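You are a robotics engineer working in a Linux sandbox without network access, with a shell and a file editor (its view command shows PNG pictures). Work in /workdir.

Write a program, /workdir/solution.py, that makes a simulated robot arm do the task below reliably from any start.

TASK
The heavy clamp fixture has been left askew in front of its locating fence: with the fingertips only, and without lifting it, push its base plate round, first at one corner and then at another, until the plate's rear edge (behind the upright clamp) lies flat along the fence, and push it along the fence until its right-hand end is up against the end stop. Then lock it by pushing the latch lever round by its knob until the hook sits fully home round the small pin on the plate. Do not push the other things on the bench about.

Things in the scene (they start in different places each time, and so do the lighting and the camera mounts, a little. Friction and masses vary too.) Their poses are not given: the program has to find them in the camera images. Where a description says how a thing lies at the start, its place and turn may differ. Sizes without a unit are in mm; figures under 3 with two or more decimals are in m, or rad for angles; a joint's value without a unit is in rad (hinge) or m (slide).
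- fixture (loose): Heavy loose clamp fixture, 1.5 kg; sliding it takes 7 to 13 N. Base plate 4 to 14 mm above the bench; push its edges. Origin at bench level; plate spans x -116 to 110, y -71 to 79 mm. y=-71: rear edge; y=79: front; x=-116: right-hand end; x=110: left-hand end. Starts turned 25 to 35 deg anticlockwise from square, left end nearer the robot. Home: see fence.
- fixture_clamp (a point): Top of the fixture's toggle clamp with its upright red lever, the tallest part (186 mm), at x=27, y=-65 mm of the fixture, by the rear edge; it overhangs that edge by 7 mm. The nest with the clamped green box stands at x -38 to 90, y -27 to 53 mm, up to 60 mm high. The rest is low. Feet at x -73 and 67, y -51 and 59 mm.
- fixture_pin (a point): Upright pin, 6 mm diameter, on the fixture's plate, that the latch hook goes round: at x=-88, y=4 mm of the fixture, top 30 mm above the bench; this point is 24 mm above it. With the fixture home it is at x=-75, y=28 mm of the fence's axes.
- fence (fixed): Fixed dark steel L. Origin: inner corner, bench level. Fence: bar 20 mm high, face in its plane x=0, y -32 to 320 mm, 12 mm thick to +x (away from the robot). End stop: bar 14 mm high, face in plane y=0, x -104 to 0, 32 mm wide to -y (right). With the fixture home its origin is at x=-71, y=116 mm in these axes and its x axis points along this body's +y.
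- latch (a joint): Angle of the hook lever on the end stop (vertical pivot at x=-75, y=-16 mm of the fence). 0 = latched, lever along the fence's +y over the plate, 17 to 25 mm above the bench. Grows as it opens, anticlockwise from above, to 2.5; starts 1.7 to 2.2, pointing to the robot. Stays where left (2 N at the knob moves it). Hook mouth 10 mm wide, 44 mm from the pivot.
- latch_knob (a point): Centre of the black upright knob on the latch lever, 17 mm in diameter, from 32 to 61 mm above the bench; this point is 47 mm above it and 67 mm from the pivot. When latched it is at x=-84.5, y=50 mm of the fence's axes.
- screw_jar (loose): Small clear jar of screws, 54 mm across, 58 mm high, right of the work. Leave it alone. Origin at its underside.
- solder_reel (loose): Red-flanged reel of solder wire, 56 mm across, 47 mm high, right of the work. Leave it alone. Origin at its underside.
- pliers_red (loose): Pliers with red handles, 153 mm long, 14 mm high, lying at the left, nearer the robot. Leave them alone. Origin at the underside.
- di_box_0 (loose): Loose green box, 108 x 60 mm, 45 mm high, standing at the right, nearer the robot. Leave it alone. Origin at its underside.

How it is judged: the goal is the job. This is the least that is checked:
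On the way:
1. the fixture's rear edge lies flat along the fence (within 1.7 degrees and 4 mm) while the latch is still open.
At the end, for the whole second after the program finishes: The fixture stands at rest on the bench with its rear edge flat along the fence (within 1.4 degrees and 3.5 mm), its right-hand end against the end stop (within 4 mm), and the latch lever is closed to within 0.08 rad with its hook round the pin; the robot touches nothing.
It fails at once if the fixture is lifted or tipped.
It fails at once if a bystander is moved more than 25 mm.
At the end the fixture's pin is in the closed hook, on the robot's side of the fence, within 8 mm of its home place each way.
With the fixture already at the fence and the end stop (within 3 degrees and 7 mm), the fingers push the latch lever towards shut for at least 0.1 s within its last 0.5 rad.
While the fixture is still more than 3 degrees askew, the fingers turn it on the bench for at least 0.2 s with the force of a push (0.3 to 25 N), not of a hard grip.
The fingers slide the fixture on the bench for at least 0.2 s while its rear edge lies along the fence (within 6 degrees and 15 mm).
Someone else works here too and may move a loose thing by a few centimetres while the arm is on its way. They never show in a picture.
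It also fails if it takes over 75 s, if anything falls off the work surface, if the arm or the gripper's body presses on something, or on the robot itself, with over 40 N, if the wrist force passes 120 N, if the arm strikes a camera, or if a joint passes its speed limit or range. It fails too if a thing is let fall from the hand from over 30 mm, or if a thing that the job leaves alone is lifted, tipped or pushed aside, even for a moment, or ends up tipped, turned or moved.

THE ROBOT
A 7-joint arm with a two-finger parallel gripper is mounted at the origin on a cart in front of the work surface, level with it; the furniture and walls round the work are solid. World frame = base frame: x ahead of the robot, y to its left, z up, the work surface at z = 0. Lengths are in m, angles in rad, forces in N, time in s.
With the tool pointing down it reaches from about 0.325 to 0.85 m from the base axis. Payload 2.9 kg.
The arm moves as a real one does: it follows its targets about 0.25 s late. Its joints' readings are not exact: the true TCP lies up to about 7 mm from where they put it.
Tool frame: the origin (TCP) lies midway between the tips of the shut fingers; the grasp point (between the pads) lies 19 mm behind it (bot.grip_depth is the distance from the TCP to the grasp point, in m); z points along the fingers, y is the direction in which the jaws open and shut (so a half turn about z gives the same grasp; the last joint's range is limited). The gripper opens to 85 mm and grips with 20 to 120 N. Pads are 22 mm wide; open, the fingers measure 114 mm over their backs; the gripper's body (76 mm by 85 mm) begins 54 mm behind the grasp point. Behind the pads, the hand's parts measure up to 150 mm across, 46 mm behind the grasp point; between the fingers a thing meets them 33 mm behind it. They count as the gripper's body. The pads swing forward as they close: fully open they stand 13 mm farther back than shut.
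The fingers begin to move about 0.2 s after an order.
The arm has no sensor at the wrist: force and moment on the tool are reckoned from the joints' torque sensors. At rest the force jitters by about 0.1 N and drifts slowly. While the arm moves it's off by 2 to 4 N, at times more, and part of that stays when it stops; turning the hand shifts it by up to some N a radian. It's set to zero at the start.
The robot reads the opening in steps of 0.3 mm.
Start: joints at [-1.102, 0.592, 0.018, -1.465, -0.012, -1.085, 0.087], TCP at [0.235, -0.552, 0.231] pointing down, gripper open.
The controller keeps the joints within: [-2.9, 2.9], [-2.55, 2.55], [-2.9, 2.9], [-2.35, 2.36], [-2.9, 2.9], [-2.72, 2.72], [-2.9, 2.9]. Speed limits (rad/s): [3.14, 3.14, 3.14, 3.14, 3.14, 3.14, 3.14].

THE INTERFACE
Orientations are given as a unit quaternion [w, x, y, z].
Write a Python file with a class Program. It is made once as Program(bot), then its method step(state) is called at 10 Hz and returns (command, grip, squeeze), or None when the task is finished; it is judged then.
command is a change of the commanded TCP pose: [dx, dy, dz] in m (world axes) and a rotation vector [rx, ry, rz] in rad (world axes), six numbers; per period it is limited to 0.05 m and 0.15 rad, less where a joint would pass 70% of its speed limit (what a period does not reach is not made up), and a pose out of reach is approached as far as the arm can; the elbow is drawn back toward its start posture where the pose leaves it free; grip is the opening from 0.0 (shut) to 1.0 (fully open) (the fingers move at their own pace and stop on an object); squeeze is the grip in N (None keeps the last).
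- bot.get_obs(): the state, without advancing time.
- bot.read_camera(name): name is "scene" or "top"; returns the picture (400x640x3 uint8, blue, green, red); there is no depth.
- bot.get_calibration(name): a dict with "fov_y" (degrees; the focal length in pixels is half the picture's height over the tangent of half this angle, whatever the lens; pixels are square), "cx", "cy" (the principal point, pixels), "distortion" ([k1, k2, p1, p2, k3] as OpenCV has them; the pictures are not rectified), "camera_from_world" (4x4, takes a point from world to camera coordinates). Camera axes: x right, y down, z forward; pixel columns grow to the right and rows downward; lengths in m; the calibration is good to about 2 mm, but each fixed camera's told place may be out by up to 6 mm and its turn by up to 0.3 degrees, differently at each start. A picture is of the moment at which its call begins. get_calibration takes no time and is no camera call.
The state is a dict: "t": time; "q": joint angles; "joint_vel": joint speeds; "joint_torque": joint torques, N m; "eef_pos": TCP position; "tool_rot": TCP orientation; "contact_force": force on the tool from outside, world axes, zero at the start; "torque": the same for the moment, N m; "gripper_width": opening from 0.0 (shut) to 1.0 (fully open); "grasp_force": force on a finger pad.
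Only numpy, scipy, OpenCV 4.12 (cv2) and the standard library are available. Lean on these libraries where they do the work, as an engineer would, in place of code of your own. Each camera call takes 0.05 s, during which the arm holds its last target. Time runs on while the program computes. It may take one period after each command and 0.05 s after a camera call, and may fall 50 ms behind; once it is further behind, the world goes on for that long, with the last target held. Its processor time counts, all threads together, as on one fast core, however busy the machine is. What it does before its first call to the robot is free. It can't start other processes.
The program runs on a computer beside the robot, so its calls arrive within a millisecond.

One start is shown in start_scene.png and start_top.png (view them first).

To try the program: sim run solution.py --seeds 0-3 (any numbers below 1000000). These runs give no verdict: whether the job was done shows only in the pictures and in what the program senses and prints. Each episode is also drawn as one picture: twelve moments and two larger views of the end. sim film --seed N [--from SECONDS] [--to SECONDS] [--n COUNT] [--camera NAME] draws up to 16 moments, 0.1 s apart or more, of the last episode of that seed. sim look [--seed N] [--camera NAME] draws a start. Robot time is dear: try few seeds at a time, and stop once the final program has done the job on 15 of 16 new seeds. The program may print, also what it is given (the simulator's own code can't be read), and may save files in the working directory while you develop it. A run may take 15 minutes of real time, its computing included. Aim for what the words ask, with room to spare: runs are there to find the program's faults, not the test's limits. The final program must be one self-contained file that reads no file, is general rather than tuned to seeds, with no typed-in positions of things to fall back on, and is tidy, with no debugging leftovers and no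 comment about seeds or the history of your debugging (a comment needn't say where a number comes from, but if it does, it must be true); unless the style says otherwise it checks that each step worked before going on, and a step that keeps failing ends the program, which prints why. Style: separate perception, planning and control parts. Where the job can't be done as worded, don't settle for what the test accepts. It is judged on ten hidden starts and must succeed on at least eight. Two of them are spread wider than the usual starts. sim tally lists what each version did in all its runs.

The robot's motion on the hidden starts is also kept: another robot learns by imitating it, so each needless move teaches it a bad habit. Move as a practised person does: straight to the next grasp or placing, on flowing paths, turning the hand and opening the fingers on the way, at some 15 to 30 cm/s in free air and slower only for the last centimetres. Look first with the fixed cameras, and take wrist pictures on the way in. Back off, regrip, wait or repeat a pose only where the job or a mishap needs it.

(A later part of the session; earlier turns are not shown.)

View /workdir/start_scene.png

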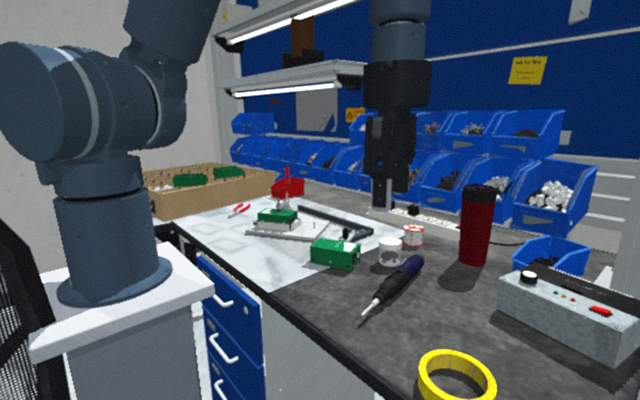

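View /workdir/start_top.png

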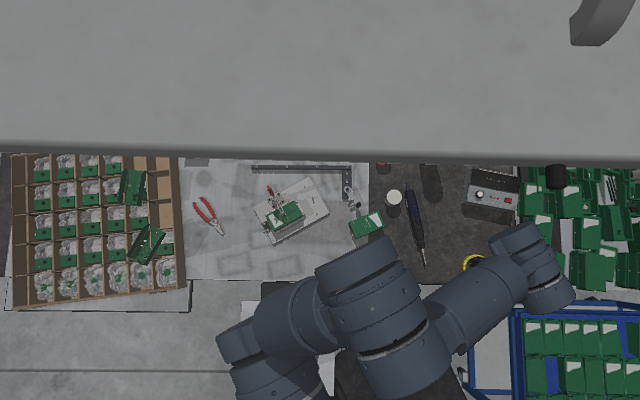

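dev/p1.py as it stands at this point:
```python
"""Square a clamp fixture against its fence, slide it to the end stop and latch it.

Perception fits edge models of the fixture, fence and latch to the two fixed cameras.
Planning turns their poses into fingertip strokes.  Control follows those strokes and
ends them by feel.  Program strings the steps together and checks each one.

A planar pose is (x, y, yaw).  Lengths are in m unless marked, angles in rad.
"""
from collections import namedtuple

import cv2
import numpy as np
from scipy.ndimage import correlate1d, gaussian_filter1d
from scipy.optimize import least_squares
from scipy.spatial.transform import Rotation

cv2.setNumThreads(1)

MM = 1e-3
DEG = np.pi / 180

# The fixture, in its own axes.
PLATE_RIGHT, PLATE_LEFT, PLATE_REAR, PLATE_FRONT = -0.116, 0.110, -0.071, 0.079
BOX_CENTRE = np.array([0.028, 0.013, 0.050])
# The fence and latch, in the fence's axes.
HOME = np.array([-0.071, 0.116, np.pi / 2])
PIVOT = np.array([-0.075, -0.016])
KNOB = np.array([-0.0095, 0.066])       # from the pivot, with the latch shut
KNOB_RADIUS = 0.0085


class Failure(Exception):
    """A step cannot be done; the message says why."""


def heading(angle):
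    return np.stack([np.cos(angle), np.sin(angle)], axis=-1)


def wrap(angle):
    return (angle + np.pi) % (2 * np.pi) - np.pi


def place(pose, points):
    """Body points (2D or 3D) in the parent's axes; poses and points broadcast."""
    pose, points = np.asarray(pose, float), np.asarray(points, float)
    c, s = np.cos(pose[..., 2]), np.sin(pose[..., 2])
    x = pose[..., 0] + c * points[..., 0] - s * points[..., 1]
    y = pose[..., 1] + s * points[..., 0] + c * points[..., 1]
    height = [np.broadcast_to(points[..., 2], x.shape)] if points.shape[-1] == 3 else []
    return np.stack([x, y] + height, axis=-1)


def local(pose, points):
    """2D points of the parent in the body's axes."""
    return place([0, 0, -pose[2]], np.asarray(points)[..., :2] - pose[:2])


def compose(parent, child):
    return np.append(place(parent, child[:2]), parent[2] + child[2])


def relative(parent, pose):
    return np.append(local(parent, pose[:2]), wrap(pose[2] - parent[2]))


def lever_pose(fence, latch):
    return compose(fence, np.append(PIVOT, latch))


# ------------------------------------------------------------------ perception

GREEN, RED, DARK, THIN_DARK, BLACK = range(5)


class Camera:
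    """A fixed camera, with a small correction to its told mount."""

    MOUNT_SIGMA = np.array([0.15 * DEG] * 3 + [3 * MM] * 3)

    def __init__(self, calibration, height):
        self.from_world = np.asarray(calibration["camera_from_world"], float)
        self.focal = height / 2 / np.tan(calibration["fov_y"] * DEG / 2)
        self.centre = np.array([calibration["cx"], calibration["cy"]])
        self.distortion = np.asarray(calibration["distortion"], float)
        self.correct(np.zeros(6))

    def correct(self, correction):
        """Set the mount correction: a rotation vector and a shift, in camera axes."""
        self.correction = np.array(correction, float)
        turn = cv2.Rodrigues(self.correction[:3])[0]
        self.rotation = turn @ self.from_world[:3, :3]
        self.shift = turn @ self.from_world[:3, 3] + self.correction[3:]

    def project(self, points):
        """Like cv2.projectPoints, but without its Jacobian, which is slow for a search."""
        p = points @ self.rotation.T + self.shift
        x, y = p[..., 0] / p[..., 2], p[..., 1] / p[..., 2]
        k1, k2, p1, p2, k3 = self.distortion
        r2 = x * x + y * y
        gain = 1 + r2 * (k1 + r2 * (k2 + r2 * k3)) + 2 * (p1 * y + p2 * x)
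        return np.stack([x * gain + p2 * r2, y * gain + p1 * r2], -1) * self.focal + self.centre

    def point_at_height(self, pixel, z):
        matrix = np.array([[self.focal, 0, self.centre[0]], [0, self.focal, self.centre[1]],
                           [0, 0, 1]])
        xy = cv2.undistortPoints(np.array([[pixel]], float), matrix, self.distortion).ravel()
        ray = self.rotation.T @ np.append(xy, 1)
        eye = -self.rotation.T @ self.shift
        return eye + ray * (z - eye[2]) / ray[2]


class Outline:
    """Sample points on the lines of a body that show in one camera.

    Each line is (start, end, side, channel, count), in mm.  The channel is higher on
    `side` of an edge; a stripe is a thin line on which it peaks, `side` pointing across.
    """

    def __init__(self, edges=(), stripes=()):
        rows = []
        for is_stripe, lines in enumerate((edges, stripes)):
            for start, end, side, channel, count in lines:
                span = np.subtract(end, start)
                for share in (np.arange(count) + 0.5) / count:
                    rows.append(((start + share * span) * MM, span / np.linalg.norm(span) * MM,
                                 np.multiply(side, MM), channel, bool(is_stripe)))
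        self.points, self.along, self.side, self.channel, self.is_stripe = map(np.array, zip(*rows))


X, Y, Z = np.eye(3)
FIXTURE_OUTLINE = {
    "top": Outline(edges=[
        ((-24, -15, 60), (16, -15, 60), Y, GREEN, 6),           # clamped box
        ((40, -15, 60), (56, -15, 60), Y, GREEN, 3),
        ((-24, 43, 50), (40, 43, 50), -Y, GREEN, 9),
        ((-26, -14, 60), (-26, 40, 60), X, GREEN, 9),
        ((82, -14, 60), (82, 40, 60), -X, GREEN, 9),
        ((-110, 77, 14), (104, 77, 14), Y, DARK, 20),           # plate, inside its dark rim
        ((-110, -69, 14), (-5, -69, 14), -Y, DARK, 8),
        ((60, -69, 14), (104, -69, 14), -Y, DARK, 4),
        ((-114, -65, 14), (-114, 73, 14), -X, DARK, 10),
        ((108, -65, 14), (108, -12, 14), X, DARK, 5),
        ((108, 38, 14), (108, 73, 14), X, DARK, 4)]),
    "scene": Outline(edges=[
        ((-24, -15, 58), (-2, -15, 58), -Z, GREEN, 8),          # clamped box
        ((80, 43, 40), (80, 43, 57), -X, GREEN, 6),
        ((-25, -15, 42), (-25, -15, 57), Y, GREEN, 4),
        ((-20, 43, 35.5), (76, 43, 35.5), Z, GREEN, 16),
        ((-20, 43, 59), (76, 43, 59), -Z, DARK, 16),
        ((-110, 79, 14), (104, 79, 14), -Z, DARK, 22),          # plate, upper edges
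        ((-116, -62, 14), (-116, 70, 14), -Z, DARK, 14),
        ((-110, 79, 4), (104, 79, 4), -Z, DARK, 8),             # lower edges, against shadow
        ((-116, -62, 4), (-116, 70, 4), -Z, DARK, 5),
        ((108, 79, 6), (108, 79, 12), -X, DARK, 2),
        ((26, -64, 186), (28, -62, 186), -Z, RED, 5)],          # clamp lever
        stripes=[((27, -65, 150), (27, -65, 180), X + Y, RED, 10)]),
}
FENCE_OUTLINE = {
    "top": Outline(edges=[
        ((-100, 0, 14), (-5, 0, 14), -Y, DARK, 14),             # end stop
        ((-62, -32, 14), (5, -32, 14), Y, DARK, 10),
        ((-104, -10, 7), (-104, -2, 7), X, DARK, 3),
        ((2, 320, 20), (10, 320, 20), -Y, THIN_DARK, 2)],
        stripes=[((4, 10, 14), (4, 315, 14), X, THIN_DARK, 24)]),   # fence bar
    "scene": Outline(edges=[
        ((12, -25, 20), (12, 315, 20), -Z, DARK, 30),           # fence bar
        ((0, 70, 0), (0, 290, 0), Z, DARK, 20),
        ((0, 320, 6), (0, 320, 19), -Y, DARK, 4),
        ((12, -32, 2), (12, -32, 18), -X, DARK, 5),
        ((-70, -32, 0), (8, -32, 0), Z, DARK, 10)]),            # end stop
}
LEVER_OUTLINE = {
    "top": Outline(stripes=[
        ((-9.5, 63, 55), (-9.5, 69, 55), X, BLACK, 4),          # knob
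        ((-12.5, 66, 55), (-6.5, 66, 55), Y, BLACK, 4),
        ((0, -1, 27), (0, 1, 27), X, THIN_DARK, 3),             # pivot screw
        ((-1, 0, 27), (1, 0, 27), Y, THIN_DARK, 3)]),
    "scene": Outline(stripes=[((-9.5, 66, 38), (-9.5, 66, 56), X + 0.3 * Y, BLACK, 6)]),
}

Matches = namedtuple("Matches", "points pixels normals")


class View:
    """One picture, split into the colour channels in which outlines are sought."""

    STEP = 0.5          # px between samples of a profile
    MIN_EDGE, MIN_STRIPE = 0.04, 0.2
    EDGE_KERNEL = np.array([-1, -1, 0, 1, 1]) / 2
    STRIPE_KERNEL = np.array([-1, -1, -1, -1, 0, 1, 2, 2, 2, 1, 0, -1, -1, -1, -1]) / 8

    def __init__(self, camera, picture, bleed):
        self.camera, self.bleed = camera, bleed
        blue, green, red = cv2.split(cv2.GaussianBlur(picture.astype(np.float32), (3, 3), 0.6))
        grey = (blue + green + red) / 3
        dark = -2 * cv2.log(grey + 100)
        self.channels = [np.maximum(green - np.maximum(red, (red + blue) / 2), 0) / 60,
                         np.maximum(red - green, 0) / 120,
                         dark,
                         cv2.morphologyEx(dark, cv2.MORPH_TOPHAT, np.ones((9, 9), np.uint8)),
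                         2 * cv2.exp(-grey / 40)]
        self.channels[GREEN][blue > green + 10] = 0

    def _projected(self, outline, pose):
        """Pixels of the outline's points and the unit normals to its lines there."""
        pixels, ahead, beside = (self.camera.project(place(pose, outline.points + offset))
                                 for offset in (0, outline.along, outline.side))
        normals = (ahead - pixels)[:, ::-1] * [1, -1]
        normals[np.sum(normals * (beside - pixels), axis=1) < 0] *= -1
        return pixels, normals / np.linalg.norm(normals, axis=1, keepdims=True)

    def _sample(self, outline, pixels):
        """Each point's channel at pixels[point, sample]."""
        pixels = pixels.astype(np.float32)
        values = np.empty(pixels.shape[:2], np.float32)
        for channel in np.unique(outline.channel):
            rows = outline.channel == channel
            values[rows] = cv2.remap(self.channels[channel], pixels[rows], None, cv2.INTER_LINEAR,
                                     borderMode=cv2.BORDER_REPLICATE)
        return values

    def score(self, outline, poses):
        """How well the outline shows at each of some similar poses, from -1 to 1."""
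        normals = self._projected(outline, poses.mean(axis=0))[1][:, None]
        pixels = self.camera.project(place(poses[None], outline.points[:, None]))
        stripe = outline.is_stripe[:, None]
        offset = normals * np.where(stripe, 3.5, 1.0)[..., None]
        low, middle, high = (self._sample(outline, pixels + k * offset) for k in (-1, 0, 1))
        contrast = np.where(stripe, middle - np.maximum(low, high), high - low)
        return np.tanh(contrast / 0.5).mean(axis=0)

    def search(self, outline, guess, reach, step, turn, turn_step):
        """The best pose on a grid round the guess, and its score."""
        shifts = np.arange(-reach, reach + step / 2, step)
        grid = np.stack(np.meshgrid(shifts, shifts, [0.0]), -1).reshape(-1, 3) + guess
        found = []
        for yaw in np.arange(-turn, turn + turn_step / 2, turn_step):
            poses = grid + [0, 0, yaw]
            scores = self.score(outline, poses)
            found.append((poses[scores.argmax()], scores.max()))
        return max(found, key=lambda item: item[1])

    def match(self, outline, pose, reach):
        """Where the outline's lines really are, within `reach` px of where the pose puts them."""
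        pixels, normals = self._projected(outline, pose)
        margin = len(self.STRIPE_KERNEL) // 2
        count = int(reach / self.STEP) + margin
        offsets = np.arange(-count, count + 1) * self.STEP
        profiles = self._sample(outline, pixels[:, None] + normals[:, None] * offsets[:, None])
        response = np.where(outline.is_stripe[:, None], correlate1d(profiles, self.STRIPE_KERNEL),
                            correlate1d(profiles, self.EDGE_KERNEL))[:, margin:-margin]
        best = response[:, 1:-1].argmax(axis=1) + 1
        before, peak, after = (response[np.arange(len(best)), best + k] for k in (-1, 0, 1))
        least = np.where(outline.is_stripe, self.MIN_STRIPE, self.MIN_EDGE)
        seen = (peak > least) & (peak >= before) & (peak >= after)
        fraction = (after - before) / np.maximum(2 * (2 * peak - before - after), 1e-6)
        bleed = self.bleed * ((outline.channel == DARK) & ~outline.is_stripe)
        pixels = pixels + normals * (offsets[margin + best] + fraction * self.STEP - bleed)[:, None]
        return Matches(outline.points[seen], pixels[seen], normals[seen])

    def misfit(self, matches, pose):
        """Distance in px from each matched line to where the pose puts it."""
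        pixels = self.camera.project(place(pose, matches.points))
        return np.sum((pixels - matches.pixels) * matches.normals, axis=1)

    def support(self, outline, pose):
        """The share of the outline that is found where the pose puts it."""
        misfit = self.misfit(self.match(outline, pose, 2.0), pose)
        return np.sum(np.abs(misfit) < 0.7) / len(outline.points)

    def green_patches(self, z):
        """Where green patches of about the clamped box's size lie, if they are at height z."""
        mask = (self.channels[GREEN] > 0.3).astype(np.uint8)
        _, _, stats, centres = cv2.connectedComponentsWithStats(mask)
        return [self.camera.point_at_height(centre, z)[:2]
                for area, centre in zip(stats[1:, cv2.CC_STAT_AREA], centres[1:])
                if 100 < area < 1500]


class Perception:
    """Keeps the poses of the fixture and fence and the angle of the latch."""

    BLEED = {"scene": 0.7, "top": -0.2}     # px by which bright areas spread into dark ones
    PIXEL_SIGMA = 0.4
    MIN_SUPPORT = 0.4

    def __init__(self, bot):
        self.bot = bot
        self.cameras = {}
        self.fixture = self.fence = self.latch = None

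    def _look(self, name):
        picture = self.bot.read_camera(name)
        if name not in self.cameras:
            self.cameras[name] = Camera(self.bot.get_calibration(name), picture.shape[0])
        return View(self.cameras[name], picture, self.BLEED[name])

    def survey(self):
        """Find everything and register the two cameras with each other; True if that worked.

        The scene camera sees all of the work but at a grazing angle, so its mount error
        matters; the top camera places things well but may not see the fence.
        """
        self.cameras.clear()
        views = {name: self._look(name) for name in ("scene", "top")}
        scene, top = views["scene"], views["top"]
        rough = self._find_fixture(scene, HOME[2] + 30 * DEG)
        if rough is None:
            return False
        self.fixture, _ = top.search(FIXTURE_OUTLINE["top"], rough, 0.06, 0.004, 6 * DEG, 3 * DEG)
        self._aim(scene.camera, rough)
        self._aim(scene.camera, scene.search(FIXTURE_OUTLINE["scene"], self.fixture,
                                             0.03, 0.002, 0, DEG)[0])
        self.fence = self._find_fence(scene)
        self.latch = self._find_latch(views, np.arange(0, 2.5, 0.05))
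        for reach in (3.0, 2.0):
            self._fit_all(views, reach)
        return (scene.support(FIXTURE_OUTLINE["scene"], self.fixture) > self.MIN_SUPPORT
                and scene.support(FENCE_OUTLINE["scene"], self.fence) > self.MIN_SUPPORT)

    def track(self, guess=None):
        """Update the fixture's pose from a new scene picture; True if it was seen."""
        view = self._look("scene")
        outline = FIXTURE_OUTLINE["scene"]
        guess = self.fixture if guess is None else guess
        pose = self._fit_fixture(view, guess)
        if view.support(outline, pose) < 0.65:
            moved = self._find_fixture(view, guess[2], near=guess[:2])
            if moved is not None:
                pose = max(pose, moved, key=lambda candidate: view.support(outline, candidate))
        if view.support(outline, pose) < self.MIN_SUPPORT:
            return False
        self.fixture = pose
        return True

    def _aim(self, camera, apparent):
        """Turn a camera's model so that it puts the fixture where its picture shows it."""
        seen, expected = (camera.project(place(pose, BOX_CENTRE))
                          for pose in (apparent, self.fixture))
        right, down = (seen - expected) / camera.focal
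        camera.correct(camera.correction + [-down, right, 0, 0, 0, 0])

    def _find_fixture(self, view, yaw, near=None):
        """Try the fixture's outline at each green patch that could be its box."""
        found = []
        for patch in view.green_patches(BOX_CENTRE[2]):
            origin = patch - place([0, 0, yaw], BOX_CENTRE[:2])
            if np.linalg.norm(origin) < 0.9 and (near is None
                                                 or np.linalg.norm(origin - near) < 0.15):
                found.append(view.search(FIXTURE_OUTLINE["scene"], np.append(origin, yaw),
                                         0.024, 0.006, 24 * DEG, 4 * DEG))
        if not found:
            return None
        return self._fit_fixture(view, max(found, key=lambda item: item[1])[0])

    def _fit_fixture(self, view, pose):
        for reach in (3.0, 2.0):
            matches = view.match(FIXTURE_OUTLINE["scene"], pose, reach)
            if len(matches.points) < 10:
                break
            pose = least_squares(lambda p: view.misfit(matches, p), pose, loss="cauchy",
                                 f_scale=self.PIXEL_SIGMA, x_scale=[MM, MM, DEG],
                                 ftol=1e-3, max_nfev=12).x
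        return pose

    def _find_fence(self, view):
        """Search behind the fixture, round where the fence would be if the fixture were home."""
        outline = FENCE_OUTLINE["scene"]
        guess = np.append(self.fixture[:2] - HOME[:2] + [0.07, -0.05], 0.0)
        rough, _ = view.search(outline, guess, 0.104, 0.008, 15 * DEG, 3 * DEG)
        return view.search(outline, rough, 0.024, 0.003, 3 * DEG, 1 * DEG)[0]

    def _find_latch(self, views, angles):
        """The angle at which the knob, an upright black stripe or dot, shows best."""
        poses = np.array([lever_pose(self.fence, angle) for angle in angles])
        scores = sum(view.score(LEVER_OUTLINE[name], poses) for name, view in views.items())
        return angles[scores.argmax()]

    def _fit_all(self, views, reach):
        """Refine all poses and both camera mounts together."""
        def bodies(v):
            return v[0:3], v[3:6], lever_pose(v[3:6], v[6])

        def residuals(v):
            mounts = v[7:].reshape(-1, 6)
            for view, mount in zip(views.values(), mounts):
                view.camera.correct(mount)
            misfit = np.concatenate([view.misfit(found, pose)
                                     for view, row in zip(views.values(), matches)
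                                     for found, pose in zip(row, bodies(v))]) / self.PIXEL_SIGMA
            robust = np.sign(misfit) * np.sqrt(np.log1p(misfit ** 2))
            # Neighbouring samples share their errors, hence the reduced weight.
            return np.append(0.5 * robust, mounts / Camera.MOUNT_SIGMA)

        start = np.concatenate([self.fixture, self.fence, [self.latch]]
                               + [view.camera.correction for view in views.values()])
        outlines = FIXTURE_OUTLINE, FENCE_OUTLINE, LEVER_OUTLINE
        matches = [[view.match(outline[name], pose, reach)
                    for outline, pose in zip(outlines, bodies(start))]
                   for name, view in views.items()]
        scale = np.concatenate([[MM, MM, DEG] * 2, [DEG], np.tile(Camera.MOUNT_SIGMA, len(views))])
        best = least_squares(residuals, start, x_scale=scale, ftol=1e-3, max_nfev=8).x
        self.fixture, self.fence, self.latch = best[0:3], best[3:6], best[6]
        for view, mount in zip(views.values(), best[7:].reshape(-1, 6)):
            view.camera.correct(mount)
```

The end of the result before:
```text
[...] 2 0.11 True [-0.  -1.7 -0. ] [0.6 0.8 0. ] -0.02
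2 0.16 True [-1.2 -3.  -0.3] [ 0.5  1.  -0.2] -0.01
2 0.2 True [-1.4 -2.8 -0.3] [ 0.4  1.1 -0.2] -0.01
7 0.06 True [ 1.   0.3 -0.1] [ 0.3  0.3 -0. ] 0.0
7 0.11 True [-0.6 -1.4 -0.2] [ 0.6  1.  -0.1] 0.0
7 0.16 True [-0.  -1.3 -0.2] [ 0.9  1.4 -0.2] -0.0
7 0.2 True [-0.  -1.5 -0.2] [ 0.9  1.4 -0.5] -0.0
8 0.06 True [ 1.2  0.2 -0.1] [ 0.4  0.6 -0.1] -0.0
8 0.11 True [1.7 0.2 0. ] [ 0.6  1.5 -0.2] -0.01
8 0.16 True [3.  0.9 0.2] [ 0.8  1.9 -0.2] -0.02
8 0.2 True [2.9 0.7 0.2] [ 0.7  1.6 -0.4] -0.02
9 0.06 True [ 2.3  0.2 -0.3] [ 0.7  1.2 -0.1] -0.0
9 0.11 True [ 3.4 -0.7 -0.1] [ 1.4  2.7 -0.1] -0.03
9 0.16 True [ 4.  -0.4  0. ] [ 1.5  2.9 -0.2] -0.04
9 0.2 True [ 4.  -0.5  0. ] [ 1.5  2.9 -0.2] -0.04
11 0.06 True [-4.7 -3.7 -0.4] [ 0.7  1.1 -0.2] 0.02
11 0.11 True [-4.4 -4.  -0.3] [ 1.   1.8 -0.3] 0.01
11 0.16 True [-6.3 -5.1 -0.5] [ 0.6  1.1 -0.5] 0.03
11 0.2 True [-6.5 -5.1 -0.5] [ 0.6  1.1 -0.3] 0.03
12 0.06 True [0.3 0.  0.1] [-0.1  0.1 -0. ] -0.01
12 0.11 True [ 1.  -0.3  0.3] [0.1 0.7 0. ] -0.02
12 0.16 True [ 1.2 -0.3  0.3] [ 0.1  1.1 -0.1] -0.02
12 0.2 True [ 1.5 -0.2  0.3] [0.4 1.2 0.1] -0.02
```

```bash
cd /workdir; cat > dev/p2.py <<'E'


# -------------------------------------------------------------------- planning

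# A place for the fingertips (x, y, z, yaw), the top speed on the way there and the radius
# with which the path rounds it.  The fingers push with their sides, towards their yaw.
Waypoint = namedtuple("Waypoint", "pose speed blend")

FINGER = 0.011              # from the TCP to the pushing face
PUSH_HEIGHT = 0.005
KNOB_HEIGHT = 0.049         # on the knob, yet above the loose box
STANDOFF = 0.020            # room for the errors of cameras and arm
OVERRUN = 0.025             # a push goes on this far past its expected stop
TRAVEL_SPEED, NEAR_SPEED, PUSH_SPEED, FEEL_SPEED = 0.28, 0.16, 0.07, 0.02


def waypoint(xy, z, yaw, speed, blend=0.0):
    return Waypoint(np.array([xy[0], xy[1], z, yaw]), speed, blend)


def before_front(fixture, x, gap):
    return place(fixture, [x, PLATE_FRONT + FINGER + gap])


def before_left(fixture, y, gap):
    return place(fixture, [PLATE_LEFT + FINGER + gap, y])


def rear_gaps(pose):
    """Gaps to the fence at the left and right rear corners; pose in the fence's axes."""
    return [-place(pose, [x, PLATE_REAR])[..., 0] for x in (PLATE_LEFT, PLATE_RIGHT)]


def stop_gap(pose):
    """Gap to the end stop; pose in the fence's axes."""
    return place(pose, [PLATE_RIGHT, -0.02])[..., 1]


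def end_by_feel(points, yaws, z, margin):
    """Waypoints of a push along `points` that slows `margin` before their end and overruns it."""
    points = np.asarray(points)
    along = np.append(0, np.cumsum(np.linalg.norm(np.diff(points, axis=0), axis=1)))
    curve = interp1d(along, points, axis=0, fill_value="extrapolate")
    slow = max(along[-1] - margin, MM)
    marks = np.union1d(along[1:], [slow, along[-1] + OVERRUN])
    return [waypoint(curve(s), z, np.interp(s, along, yaws),
                     PUSH_SPEED if s <= slow else FEEL_SPEED) for s in marks]


class Planner:
    """Fingertip paths for the fixture and fence as they now stand."""

    LEFT_CORNER, RIGHT_CORNER = 0.084, -0.086       # places to push on the front edge
    FRICTION_CENTRE = np.array([0.008, 0.0])
    FRICTION_RADIUS = 0.085

    def __init__(self, fixture, fence, obstacles):
        self.fixture, self.fence, self.obstacles = fixture, fence, obstacles
        self.pose = relative(fence, fixture)
        self.facing = fixture[2] - HOME[2]          # the yaw that faces the front edge

    def _clearance(self, points):
        if not len(self.obstacles):
            return np.inf
        return cdist(np.reshape(points, (-1, 2)), self.obstacles).min()

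    def _predict_turn(self, slant):
        """The plate's poses, in the fence's axes, under a push at its left corner.

        Quasi-static sliding with an ellipsoidal limit surface; the force is `slant` off the
        edge's normal.  It ends with the left rear corner at the fence.
        """
        def twist(pose, point, force):
            centre = place(pose, self.FRICTION_CENTRE)
            arm, origin = place(pose, point) - centre, pose[:2] - centre
            spin = (arm[0] * force[1] - arm[1] * force[0]) / self.FRICTION_RADIUS ** 2
            return np.array([force[0] - spin * origin[1], force[1] + spin * origin[0], spin])

        poses = [self.pose]
        while len(poses) < 2 or (rear_gaps(poses[-1])[0] > 0 and len(poses) < 100):
            pose = poses[-1]
            pose = pose + 2 * MM * twist(pose, [self.LEFT_CORNER, PLATE_FRONT],
                                         heading(pose[2] - HOME[2] + slant))
            overlap = -rear_gaps(pose)[1]
            if overlap > 0:
                back = twist(pose, [PLATE_RIGHT, PLATE_REAR], [-1, 0])
                pose = pose + back * MM * overlap / (rear_gaps(pose + back * MM)[1] + overlap)
            poses.append(pose)
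        return np.array(poses)

    def _turn_cost(self, poses, slant):
        """Favour ending just past square, clear of the end stop and of things on the left."""
        end = compose(self.fence, poses[-1])
        room = self._clearance(place(end, [[PLATE_LEFT, PLATE_FRONT], [PLATE_LEFT + 0.03, 0.02]]))
        return (abs(poses[-1, 2] - HOME[2] + 5 * DEG) / DEG + 0.1 * abs(slant) / DEG
                + max(0, 0.025 - stop_gap(poses).min()) / MM + max(0, 0.025 - room) / MM)

    def reach_left_corner(self, tip):
        """From anywhere to just above the bench, in front of the plate's left corner."""
        spot = before_front(self.fixture, self.LEFT_CORNER, STANDOFF)
        return self._route(tip, spot, self.facing, 0.014)

    def turn(self):
        """The arc that swings the plate round until its left rear corner meets the fence."""
        options = [(self._predict_turn(slant), slant) for slant in np.arange(-30, 21, 5) * DEG]
        poses, _ = min(options, key=lambda option: self._turn_cost(*option))
        points = place(self.fence, before_front(poses, self.LEFT_CORNER, 0))
        yaws = poses[:, 2] - HOME[2] + self.fence[2]
        return ([waypoint(before_front(self.fixture, self.LEFT_CORNER, 0.014), PUSH_HEIGHT,
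                          yaws[0], PUSH_SPEED),
                 waypoint(points[0], PUSH_HEIGHT, yaws[0], 0.6 * PUSH_SPEED)]
                + end_by_feel(points, yaws, PUSH_HEIGHT, 0.015))

    def reach_right_corner(self, tip):
        spot = before_front(self.fixture, self.RIGHT_CORNER, 0.014)
        return self._route(tip, spot, self.facing, PUSH_HEIGHT)

    def seat(self):
        """The push at the right corner that lays the rear edge flat along the fence."""
        start = before_front(self.pose, self.RIGHT_CORNER, 0.014)
        end_x = before_front(HOME, self.RIGHT_CORNER, 0)[0]
        end = start + max(end_x - start[0], 0.01) * np.array([1, -0.15])
        return end_by_feel(place(self.fence, [start, end]), [self.facing, self.fence[2]],
                           PUSH_HEIGHT, 0.006)

    def _slide_spot(self):
        """Where to push on the left end: a little in front of the middle, if there is room."""
        def cost(y):
            room = self._clearance(before_left(self.fixture, y, STANDOFF))
            return abs(y - 0.02) + 5 * max(0, 0.03 - room)
        return min(np.arange(0.005, 0.061, 0.005), key=cost)

    def reach_left_end(self, tip):
        spot = before_left(self.fixture, self._slide_spot(), STANDOFF)
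        yaw = self.fence[2] + np.pi / 2
        x, y = local(self.fixture, tip)
        if y < PLATE_FRONT or x > PLATE_LEFT:
            return self._route(tip, spot, yaw, PUSH_HEIGHT)
        corner = place(self.fixture, [PLATE_LEFT + 0.015, PLATE_FRONT + 0.025])
        return [waypoint(before_front(self.fixture, x, 0.016), tip[2], tip[3], NEAR_SPEED, 0.01),
                waypoint(corner, 0.045, 0.85 * yaw + 0.15 * tip[3], TRAVEL_SPEED, 0.04),
                waypoint(spot, 0.035, yaw, TRAVEL_SPEED, 0.015),
                waypoint(spot, PUSH_HEIGHT, yaw, PUSH_SPEED)]

    def slide(self):
        """The push along the fence to the end stop."""
        y = self._slide_spot()
        start = before_left(self.pose, y, STANDOFF)
        end = [start[0] + MM, min(before_left(HOME, y, 0)[1], start[1] - STANDOFF)]
        return end_by_feel(place(self.fence, [start, end]), [self.fence[2] + np.pi / 2] * 2,
                           PUSH_HEIGHT, 0.014)

    def behind_knob(self, latch):
        """Fingertip place and yaw that touch the knob from behind at this latch angle."""
        lever = lever_pose(self.fence, latch)
        yaw = lever[2] + np.arctan2(-KNOB[0], KNOB[1])
        return place(lever, KNOB) - (KNOB_RADIUS + FINGER) * heading(yaw), yaw

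    def reach_knob(self, tip, latch):
        """Up from the left end, past the front of the nest, over the knob and down behind it."""
        spot, yaw = self.behind_knob(latch + 0.2)
        _, y = local(self.fixture, tip)
        return [waypoint(before_left(self.fixture, y, 0.01), tip[2], tip[3], NEAR_SPEED, 0.005),
                waypoint(before_left(self.fixture, 0.06, 0.01), 0.08, tip[3], TRAVEL_SPEED, 0.04),
                waypoint(spot, 0.085, yaw, TRAVEL_SPEED, 0.02),
                waypoint(spot, KNOB_HEIGHT, yaw, NEAR_SPEED)]

    def shut_latch(self, latch):
        """The arc behind the knob, the hand turning with the lever."""
        path = []
        for angle in np.arange(latch + 0.15, -0.2, -0.05):
            spot, yaw = self.behind_knob(angle)
            path.append(waypoint(spot, KNOB_HEIGHT, yaw, PUSH_SPEED if angle > 0.15 else FEEL_SPEED))
        return path

    def latch_at(self, tip):
        """The latch angle, given that the fingertips bear on the knob."""
        knob = tip[:2] + (KNOB_RADIUS + FINGER) * heading(tip[3])
        x, y = local(self.fence, knob) - PIVOT
        return wrap(np.arctan2(y, x) - np.arctan2(KNOB[1], KNOB[0]))

    def _route(self, tip, spot, yaw, z):
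        """To a spot beside the plate: along the front edge if that is the way, else from above."""
        here, there = local(self.fixture, [tip[:2], spot])
        if tip[2] < 0.03 and min(here[1], there[1]) > PLATE_FRONT:
            return [waypoint(before_front(self.fixture, here[0], 0.016), tip[2], tip[3],
                             NEAR_SPEED, 0.01),
                    waypoint(spot, z, yaw, TRAVEL_SPEED)]
        path = [waypoint(spot, 0.09, yaw, TRAVEL_SPEED, 0.06), waypoint(spot, z, yaw, NEAR_SPEED)]
        if tip[2] < 0.08:
            path.insert(0, waypoint(tip, 0.09, tip[3], NEAR_SPEED, 0.02))
        return path


# --------------------------------------------------------------------- control

class Trajectory:
    """A timed path through waypoints, with rounded corners and limited acceleration."""

    ACCELERATION = 0.7
    YAW_RATE = 1.1
    METRIC = np.array([1, 1, 1, 0.01])

    def __init__(self, start, waypoints, start_speed=0.0):
        poses, limits = self._sample([Waypoint(start, 0, 0)] + waypoints)
        keep = np.append(True, self._lengths(poses) > 1e-6)
        poses, limits = poses[keep], limits[keep]
        steps = self._lengths(poses)
        turns = np.maximum(np.abs(np.diff(poses[:, 3])), 1e-9)
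        speeds = np.append(start_speed, np.minimum(limits[1:], self.YAW_RATE * steps / turns))
        speeds[-1] = FEEL_SPEED
        gains = 2 * self.ACCELERATION * steps
        for i, gain in enumerate(gains):
            speeds[i + 1] = min(speeds[i + 1], np.sqrt(speeds[i] ** 2 + gain))
        for i, gain in reversed(list(enumerate(gains))):
            speeds[i] = min(speeds[i], np.sqrt(speeds[i + 1] ** 2 + gain))
        self.times = np.append(0, np.cumsum(2 * steps / (speeds[1:] + speeds[:-1])))
        self.poses, self.duration = poses, self.times[-1]

    def at(self, t):
        return np.array([np.interp(t, self.times, column) for column in self.poses.T])

    def _lengths(self, poses):
        return np.linalg.norm(np.diff(poses, axis=0) * self.METRIC, axis=1)

    def _sample(self, waypoints):
        corners = np.array([w.pose for w in waypoints])
        lengths = np.maximum(self._lengths(corners), 1e-9)
        directions = np.diff(corners, axis=0) / lengths[:, None]
        poses, limits = [corners[0]], [0.0]
        for i, (corner, speed, blend) in enumerate(waypoints[1:]):
            rounded = blend > 0 and i + 1 < len(lengths)
            entry = corner - directions[i] * min(blend, lengths[i] / 2) * rounded
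            piece = list(np.linspace(poses[-1], entry, int(lengths[i] / 0.003) + 3)[1:])
            if rounded:
                leave = corner + directions[i + 1] * min(blend, lengths[i + 1] / 2)
                piece += [(1 - u) ** 2 * entry + 2 * u * (1 - u) * corner + u ** 2 * leave
                          for u in np.linspace(0.1, 1, 10)]
            poses += piece
            limits += [speed] * len(piece)
            if rounded:
                limits[-6] = min(speed, np.sqrt(self.ACCELERATION * blend))
        return np.array(poses), np.array(limits)


class Arm:
    """Moves the fingertips.  The moves are generators that yield one command a period.

    Poses are (x, y, z, yaw) in the cameras' world; `offset`, learnt by touch, takes a
    position there to the arm's own readings.
    """

    PERIOD = 0.1
    UPRIGHT_RADIUS = 0.36       # nearer the base than this, the hand leans outwards
    HAND_LENGTH = 0.33

    def __init__(self, state):
        self.state = state
        self.offset = np.zeros(3)
        self.position = np.array(state["eef_pos"], float)       # as commanded
        self.rotation = Rotation.from_quat(state["tool_rot"], scalar_first=True)
        self.speed = 0.0
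        self.grip = 0.0

    @staticmethod
    def _yaw(rotation):
        x_axis = rotation.apply(X)
        return wrap(np.arctan2(x_axis[1], x_axis[0]) - np.pi / 3) + np.pi / 3

    @property
    def target(self):
        return np.append(self.position - self.offset, self._yaw(self.rotation))

    @property
    def tip(self):
        rotation = Rotation.from_quat(self.state["tool_rot"], scalar_first=True)
        return np.append(self.state["eef_pos"] - self.offset, self._yaw(rotation))

    @property
    def force(self):
        return np.array(self.state["contact_force"], float)

    def command(self, pose):
        position = pose[:3] + self.offset
        radius = np.linalg.norm(position[:2])
        lean = max(0.0, self.UPRIGHT_RADIUS - radius) / self.HAND_LENGTH
        rotation = (Rotation.from_rotvec(np.cross(Z, position) / radius * lean)
                    * Rotation.from_euler("xz", [np.pi, pose[3]]))
        move, turn = position - self.position, (rotation * self.rotation.inv()).as_rotvec()
        move *= min(1, 0.048 / max(np.linalg.norm(move), 1e-9))
        turn *= min(1, 0.145 / max(np.linalg.norm(turn), 1e-9))
        self.position = self.position + move
        self.rotation = Rotation.from_rotvec(turn) * self.rotation
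        self.speed = np.linalg.norm(move) / self.PERIOD
        return np.append(move, turn), self.grip, 40.0

    def follow(self, waypoints, stop):
        """Follow a path; True if `stop()` cut it short."""
        trajectory = Trajectory(self.target, waypoints, min(self.speed, TRAVEL_SPEED))
        start, t = self.state["t"], 0.0
        while t < trajectory.duration:
            t = min(self.state["t"] - start + self.PERIOD, t + 1.5 * self.PERIOD)
            yield self.command(trajectory.at(t))
            if stop():
                return True
        return False

    def push(self, waypoints, limit):
        """Push along a path until the force against its last stretch passes `limit`.

        Returns where the fingertips were stopped, or None if nothing stopped them.
        """
        direction = waypoints[-1].pose[:3] - waypoints[-2].pose[:3]
        direction /= np.linalg.norm(direction)
        idle = self.force

        def blocked():
            load = idle - self.force
            return load @ direction > limit or np.linalg.norm(load) > limit + 15

        if not (yield from self.follow(waypoints, blocked)):
            return None
        stopped = self.tip
        yield self.command(np.append(self.target[:3] - direction
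                                     * ((self.target - stopped)[:3] @ direction + MM),
                                     self.target[3]))
        self.speed = 0.0
        return stopped


# --------------------------------------------------------------------- the job

class Program:
    TRIES = 3
    BENCH_FORCE, PLATE_FORCE, LATCH_FORCE, BUMP_FORCE = 6.0, 22.0, 9.0, 20.0

    def __init__(self, bot):
        self.eyes = Perception(bot)
        self.arm = None
        self.job = self._job()

    def step(self, state):
        self.arm = self.arm or Arm(state)
        self.arm.state = state
        try:
            return next(self.job, None)
        except Failure as failure:
            print(f"Stopped: {failure}")
            return None

    def _plan(self):
        return Planner(self.eyes.fixture, self.eyes.fence, [])

    def _job(self):
        arm, eyes = self.arm, self.eyes
        S = np.array([1e3, 1e3, 1 / DEG])
        def show(n, tip):
            ok = eyes.track()
            print(n, round(arm.state['t'], 2), ok, (relative(eyes.fence, eyes.fixture) * S).round(1), None if tip is None else ((local(eyes.fence, tip) * 1e3).round(1), (local(eyes.fixture, tip) * 1e3).round(1), tip[2]))
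        print(eyes.survey(), eyes.fence * S, eyes.latch)
        show('start', None)
        no = lambda: np.linalg.norm(arm.force) > 40
        yield from arm.follow(self._plan().reach_left_corner(arm.target), no)
        t = arm.target
        tip = yield from arm.push([waypoint(t, z, t[3], FEEL_SPEED) for z in (0.01, -0.015)], self.BENCH_FORCE)
        arm.offset[2] += tip[2]
        show('bench', tip)
        tip = yield from arm.push(self._plan().turn(), self.PLATE_FORCE)
        eyes.fixture[2] = eyes.fence[2] + 85 * DEG
        show('turn', tip)
        arm.offset[:2] += heading(eyes.fence[2]) * (local(eyes.fence, tip)[0] + .163)
        yield from arm.follow(self._plan().reach_right_corner(arm.target), no)
        tip = yield from arm.push(self._plan().seat(), self.PLATE_FORCE)
        show('seat', tip)
        arm.offset[:2] += heading(eyes.fence[2]) * (local(eyes.fence, tip)[0] + .161)
        yield from arm.follow(self._plan().reach_left_end(arm.target), no)
        tip = yield from arm.push(self._plan().slide(), self.PLATE_FORCE)
        show('slide', tip)
        arm.offset[:2] += heading(eyes.fence[2] + np.pi / 2) * (local(eyes.fence, tip)[1] - .237)
        arm.grip = 0.1
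        yield from arm.follow(self._plan().reach_knob(arm.target, eyes.latch), no)
        tip = yield from arm.push(self._plan().shut_latch(eyes.latch), self.LATCH_FORCE)
        show('latch', tip)
        print(self._plan().latch_at(tip))
        t = arm.target
        b = t[:2] - 0.012 * heading(t[3])
        yield from arm.follow([waypoint(b, t[2], t[3], NEAR_SPEED, .01), waypoint(b, .13, t[3], TRAVEL_SPEED)], no)
        show('end', None)
E
sed -i 's/from scipy.ndimage import.*/from scipy.interpolate import interp1d\nfrom scipy.ndimage import correlate1d/; s/^from scipy.spatial.transform/from scipy.spatial.distance import cdist\n&/' dev/p1.py
cat > dev/logwrap.py <<'E'


import pickle as _pk
_Base = Program
class _Bot:
    def __init__(s, b, log): s.b, s.log = b, log
    def __getattr__(s, n): return getattr(s.b, n)
    def read_camera(s, n):
        im = s.b.read_camera(n); s.log['im'].append((s.log['st'][-1]['t'] if s.log['st'] else 0, n, im)); return im
class Program(_Base):
    def __init__(s, bot):
        s.log = {'im': [], 'st': [], 'cmd': []}
        for c in ('scene', 'top'): s.log[c + '_cal'] = bot.get_calibration(c)
        super().__init__(_Bot(bot, s.log))
    def step(s, st):
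        s.log['st'].append(st); r = None
        try:
            r = super().step(st)
        finally:
            s.log['cmd'].append(s.arm.position.copy())
            if r is None:
                key = '%08.0f' % (abs(s.log['top_cal']['camera_from_world'][0][3]) * 1e8)
                s.log['fence'] = s.eyes.fence; s.log['offset'] = s.arm.offset
                _pk.dump(s.log, open('/workdir/data/r%s.pkl' % key, 'wb')); print('KEY', key)
        return r
E
cat > dev/run.sh <<'E'
cat $1 dev/logwrap.py > dev/logged.py; sim run dev/logged.py --seeds $2 > log.txt; cat log.txt
python3 - <<'F'
import re,os
for blk in re.split(r'(?m)^seed ',open('log.txt').read())[1:]:
    k=re.search(r'KEY (\d+)',blk)
    if k: os.rename(f'data/r{k[1]}.pkl',f'data/run{blk.split(":")[0]}.pkl')
F
E
cat > dev/tr.py <<'E'
import pickle,sys,numpy as np
np.set_printoptions(suppress=True,precision=1,linewidth=200,floatmode='fixed')
d=pickle.load(open(f'data/run{sys.argv[1]}.pkl','rb'));a,b=map(float,sys.argv[2:4])
for s,c in zip(d['st'][1:],d['cmd']):
    if a<=s['t']<=b:print('%.2f'%s['t'],s['eef_pos']*1e3,(c-s['eef_pos'])*1e3,s['contact_force'],'%.2f'%s['q'][3])
E
cat dev/p1.py dev/p2.py > dev/draft.py; bash dev/run.sh dev/draft.py 6; python3 dev/tr.py 6 0 40
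```

```text
seed 6: stopped at 8.49 s: the program stopped with an error, or used up its computing time (8.49 s, 0.29 s of it while the program computed)
  peaks (forces smoothed over 0.04 s; joint_speed as a share of its limit): {'wrist_N': 84.89, 'joint_speed': 0.3}
  printed:
    Traceback (most recent call last):
      File "/workdir/dev/logged.py", line 814, in step
        r = super().step(st)
      File "/workdir/dev/logged.py", line 754, in step
        return next(self.job, None)
      File "/workdir/dev/logged.py", line 783, in _job
        arm.offset[:2] += heading(eyes.fence[2]) * (local(eyes.fence, tip)[0] + .161)
                                                    ~~~~~^^^^^^^^^^^^^^^^^
      File "/workdir/dev/logged.py", line 58, in local
        return place([0, 0, -pose[2]], np.asarray(points)[..., :2] - pose[:2])
                                       ~~~~~~~~~~~~~~~~~~^^^^^^^^^
    IndexError: too many indices for array: array is 0-dimensional, but 1 were indexed
    True [ 6.37909871e+02 -1.43231650e+02 -3.38368032e-01] 2.0527808334814517
    start 0.0 True [-137.3  184.9  118. ] None
    bench 4.34 True [-137.6  185.3  117.8] (array([-273.4,  204. ]), array([ 80. , 111.3]), np.float64(-0.002161985456000416))
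    turn 4.79 True [-137.7  185.3  117.8] (array([-273.4,  204. ]), array([ 79.8, 111.4]), np.float64(0.00014493719608488914))
    seat 8.44 True [-136.   186.4  118.2] None
    KEY 11243215
seed 6 drawn, picture: /workdir/pics/film_15_6.png
1 run
0.54 [ 234.3 -548.8  228.9] [ 0.7  3.4 -0.8] [0.1 0.3 0.0] -1.47
0.64 [ 234.3 -548.7  229.3] [ 4.4 20.8 -5.2] [0.1 0.0 0.1] -1.47
0.74 [ 235.3 -545.9  229.2] [ 10.3  50.6 -12.5] [-1.5 -2.3  1.3] -1.49
0.84 [ 238.9 -530.8  225.3] [ 15.3  75.6 -17.5] [-1.4 -2.3  0.7] -1.53
0.94 [ 245.1 -505.1  219.7] [ 17.6  90.0 -21.1] [-1.5 -2.4 -0.6] -1.61
1.04 [ 253.6 -471.8  213.2] [ 17.7  96.8 -23.6] [-2.1 -0.6 -0.1] -1.70
1.14 [ 261.8 -434.9  206.0] [ 18.0 100.0 -25.4] [-1.9 -1.4  1.4] -1.79
1.24 [ 269.4 -396.6  198.0] [ 19.0 101.8 -26.5] [-1.6 -0.7  0.3] -1.88
1.34 [ 278.1 -356.9  189.2] [ 18.9 102.2 -26.8] [-3.0 -1.7  1.5] -1.97
1.44 [ 287.7 -316.6  180.2] [ 17.3  99.7 -26.3] [-3.2 -0.4  0.5] -2.05
1.54 [ 296.5 -277.3  171.4] [ 14.1  87.2 -23.6] [-1.8 -0.6 -0.7] -2.12
1.64 [ 304.0 -241.2  163.4] [ 12.4  77.9 -21.6] [-2.0 -2.2  0.4] -2.18
1.74 [ 310.0 -210.2  156.6] [ 12.1  73.5 -20.8] [-3.8 -0.7  0.3] -2.22
1.84 [ 316.0 -181.8  150.5] [ 11.8  71.9 -20.8] [-4.4 -1.7 -1.1] -2.25
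1.94 [ 323.7 -155.2  146.9] [  9.8  72.0 -23.2] [-3.5 -1.4  0.1] -2.26
2.04 [ 330.6 -128.5  141.8] [  8.6  72.0 -24.2] [-4.0 -1.1  0.4] -2.28
2.14 [ 336.6 -101.6  135.6] [  8.2  71.9 -24.0] [-3.2 -0.8  0.2] -2.28
2.24 [342.6 -74.7 129.3] [  8.0  71.7 -23.8] [-4.0 -2.0 -0.3] -2.29
2.34 [349.2 -46.7 123.1] [  7.1  70.2 -24.4] [-4.1 -1.9 -0.5] -2.30
2.44 [356.0 -17.5 116.6] [  5.1  63.8 -28.9] [-3.9 -2.3  0.2] -2.30
2.54 [361.6   8.7 109.5] [  2.7  52.5 -37.8] [-3.4 -1.2  1.5] -2.31
2.64 [366.0  31.5  99.4] [ -0.8  34.3 -47.2] [-2.4 -1.0  1.0] -2.30
2.74 [367.4  48.0  84.9] [ -2.1  17.8 -48.8] [-3.4 -2.2  1.2] -2.30
2.84 [367.1  56.8  67.8] [ -1.9   9.0 -45.7] [-3.7 -1.4  1.4] -2.30
2.94 [366.3  60.3  51.2] [ -1.1   5.5 -36.3] [-3.3 -1.7  0.5] -2.30
3.04 [364.3  61.7  37.0] [  0.9   4.2 -23.0] [-4.4 -1.0  0.4] -2.30
3.14 [364.8  62.5  27.7] [  0.4   3.4 -15.2] [-3.8 -2.1  0.9] -2.30
3.24 [365.9  62.6  22.1] [ -0.6   3.2 -11.6] [-3.4 -1.1  1.0] -2.29
3.34 [366.3  62.7  18.4] [-1.0  3.2 -9.9] [-3.8 -1.9  0.5] -2.29
3.44 [366.2  62.7  15.4] [-1.0  3.2 -8.9] [-3.7 -1.8  0.7] -2.28
3.54 [366.0  62.6  12.7] [-0.8  3.2 -8.2] [-3.4 -2.1  1.1] -2.28
3.64 [365.8  62.6  10.2] [-0.6  3.3 -7.7] [-3.8 -2.2  0.4] -2.28
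3.74 [365.7  62.5   7.9] [-0.5  3.3 -7.4] [-4.6 -1.7  0.8] -2.27
3.84 [365.7  62.5   5.8] [-0.4  3.4 -7.3] [-4.2 -2.2  0.3] -2.27
3.94 [365.6  62.5   3.7] [-0.4  3.4 -7.2] [-4.2 -0.7 -0.2] -2.27
4.04 [365.6  62.5   1.7] [-0.4  3.4 -7.2] [-3.8 -1.2  0.4] -2.27
4.14 [365.6  62.5  -0.4] [-0.4  3.4 -7.1] [-3.8 -1.4  1.2] -2.26
4.24 [365.7  62.4  -2.2] [-0.4  3.5 -7.3] [-8.0  5.0 49.4] -2.26
4.34 [365.7  62.3  -2.3] [-0.5  3.6  1.1] [-13.9  11.0  84.3] -2.26
4.49 [365.7  62.3  -2.2] [1.9 5.2 3.0] [-15.3   9.1  72.2] -2.26
4.59 [365.7  62.3  -2.2] [8.7 9.1 5.0] [-15.1   5.3  53.9] -2.25
4.69 [365.7  62.4  -2.0] [12.4 11.0  4.9] [-12.3  -5.3  14.0] -2.25
4.79 [373.1  66.0  -0.9] [-10.4   2.2   3.8] [-3.8 -1.8  0.5] -2.23
4.94 [373.9  67.6   1.8] [-11.2   0.6   4.6] [-3.7 -2.0 -0.4] -2.23
5.04 [369.9  66.5   4.6] [-7.2  1.7 19.9] [-4.3 -1.1 -1.3] -2.24
5.14 [366.0  65.2  10.6] [-3.3  3.0 29.9] [-4.9 -1.7 -2.3] -2.24
5.24 [364.1  64.5  23.0] [-1.4  3.7 33.6] [-3.6 -2.4 -1.2] -2.24
5.34 [361.8  63.8  37.8] [ 0.8  4.1 34.7] [-4.7 -0.7 -0.8] -2.24
5.44 [358.3  62.7  52.9] [ 3.3 -1.4 31.6] [-4.5 -1.4 -0.8] -2.24
5.54 [358.6  61.8  67.8] [  0.5 -15.1  20.1] [-4.2 -1.7 -1.3] -2.23
5.64 [358.0  58.2  79.5] [ -2.0 -31.4   8.3] [-3.6 -0.2 -1.4] -2.23
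5.74 [357.7  48.0  86.1] [ -6.1 -47.7   1.7] [-5.0  0.7  0.5] -2.23
5.84 [356.8  30.7  88.9] [ -9.8 -58.0  -1.3] [-3.0  0.7  0.2] -2.23
5.94 [354.5   6.9  90.2] [-11.7 -60.5  -6.9] [-4.1  0.6 -0.3] -2.23
6.04 [351.9 -20.1  90.3] [-12.2 -52.0 -18.9] [-3.9  0.1 -0.1] -2.23
6.14 [349.8 -45.0  89.8] [-11.4 -35.3 -38.3] [-2.3 -0.6  1.3] -2.23
6.24 [346.4 -64.2  81.8] [ -8.1 -16.5 -47.0] [-4.1 -0.1  2.3] -2.24
6.34 [344.9 -76.7  67.1] [ -6.6  -4.0 -48.3] [-3.8 -1.9  1.0] -2.24
6.44 [343.1 -81.9  50.4] [ -4.7   1.2 -43.2] [-4.6 -2.2  1.6] -2.25
6.54 [342.2 -84.2  34.9] [ -3.9   3.5 -32.1] [-4.6 -1.8  0.5] -2.25
6.64 [341.5 -85.0  22.7] [  2.7   3.4 -19.8] [-5.0 -1.6  0.4] -2.25
6.74 [341.7 -84.6  14.2] [  9.0   1.9 -11.3] [-3.5 -1.9  1.5] -2.25
6.84 [340.1 -82.5   8.9] [17.1 -1.2 -6.1] [-3.1 -1.2 -0.2] -2.25
6.94 [343.4 -84.0   7.4] [18.8 -0.4 -4.6] [-4.6 -0.2  0.4] -2.24
7.04 [353.1 -87.1   7.1] [11.1  2.3 -4.2] [-6.0 -0.3 -0.2] -2.21
7.14 [359.3 -88.4   6.7] [ 6.8  3.4 -3.9] [-4.7 -1.3  0.2] -2.19
7.24 [362.1 -88.7   6.5] [ 6.1  3.3 -3.6] [-4.7 -0.4  0.4] -2.18
7.34 [364.6 -89.0   6.4] [ 5.5  3.4 -3.6] [-4.9 -0.8  0.4] -2.17
7.44 [367.3 -89.2   6.0] [ 4.8  3.2 -3.2] [-4.1 -0.7  0.1] -2.16
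7.54 [369.5 -89.2   5.6] [ 4.6  3.0 -2.7] [-3.9 -1.1  0.2] -2.15
7.64 [371.4 -89.3   5.3] [ 4.6  2.7 -2.5] [-3.9 -0.9  0.5] -2.14
7.74 [373.5 -89.3   5.2] [ 4.6  2.4 -2.4] [-3.8  0.2  0.3] -2.13
7.84 [375.5 -89.3   5.1] [ 4.5  2.1 -2.3] [-4.5  0.4  0.1] -2.13
7.94 [377.4 -89.4   5.1] [ 4.6  1.9 -2.3] [-4.6  0.0  0.7] -2.12
8.04 [379.5 -90.1   5.2] [ 4.4  2.3 -2.3] [-4.9 -0.5  0.1] -2.12
8.14 [381.5 -90.6   5.2] [ 4.4  2.4 -2.3] [-5.6 -1.1  0.2] -2.11
8.24 [383.5 -91.0   5.2] [ 4.4  2.5 -2.3] [-4.5 -0.5  0.0] -2.11
8.34 [385.5 -91.3   5.2] [ 4.4  2.6 -2.3] [-5.2  0.2 -0.1] -2.10
8.44 [387.4 -91.7   5.2] [ 4.1  2.7 -2.4] [-4.7  0.3  0.2] -2.10
```

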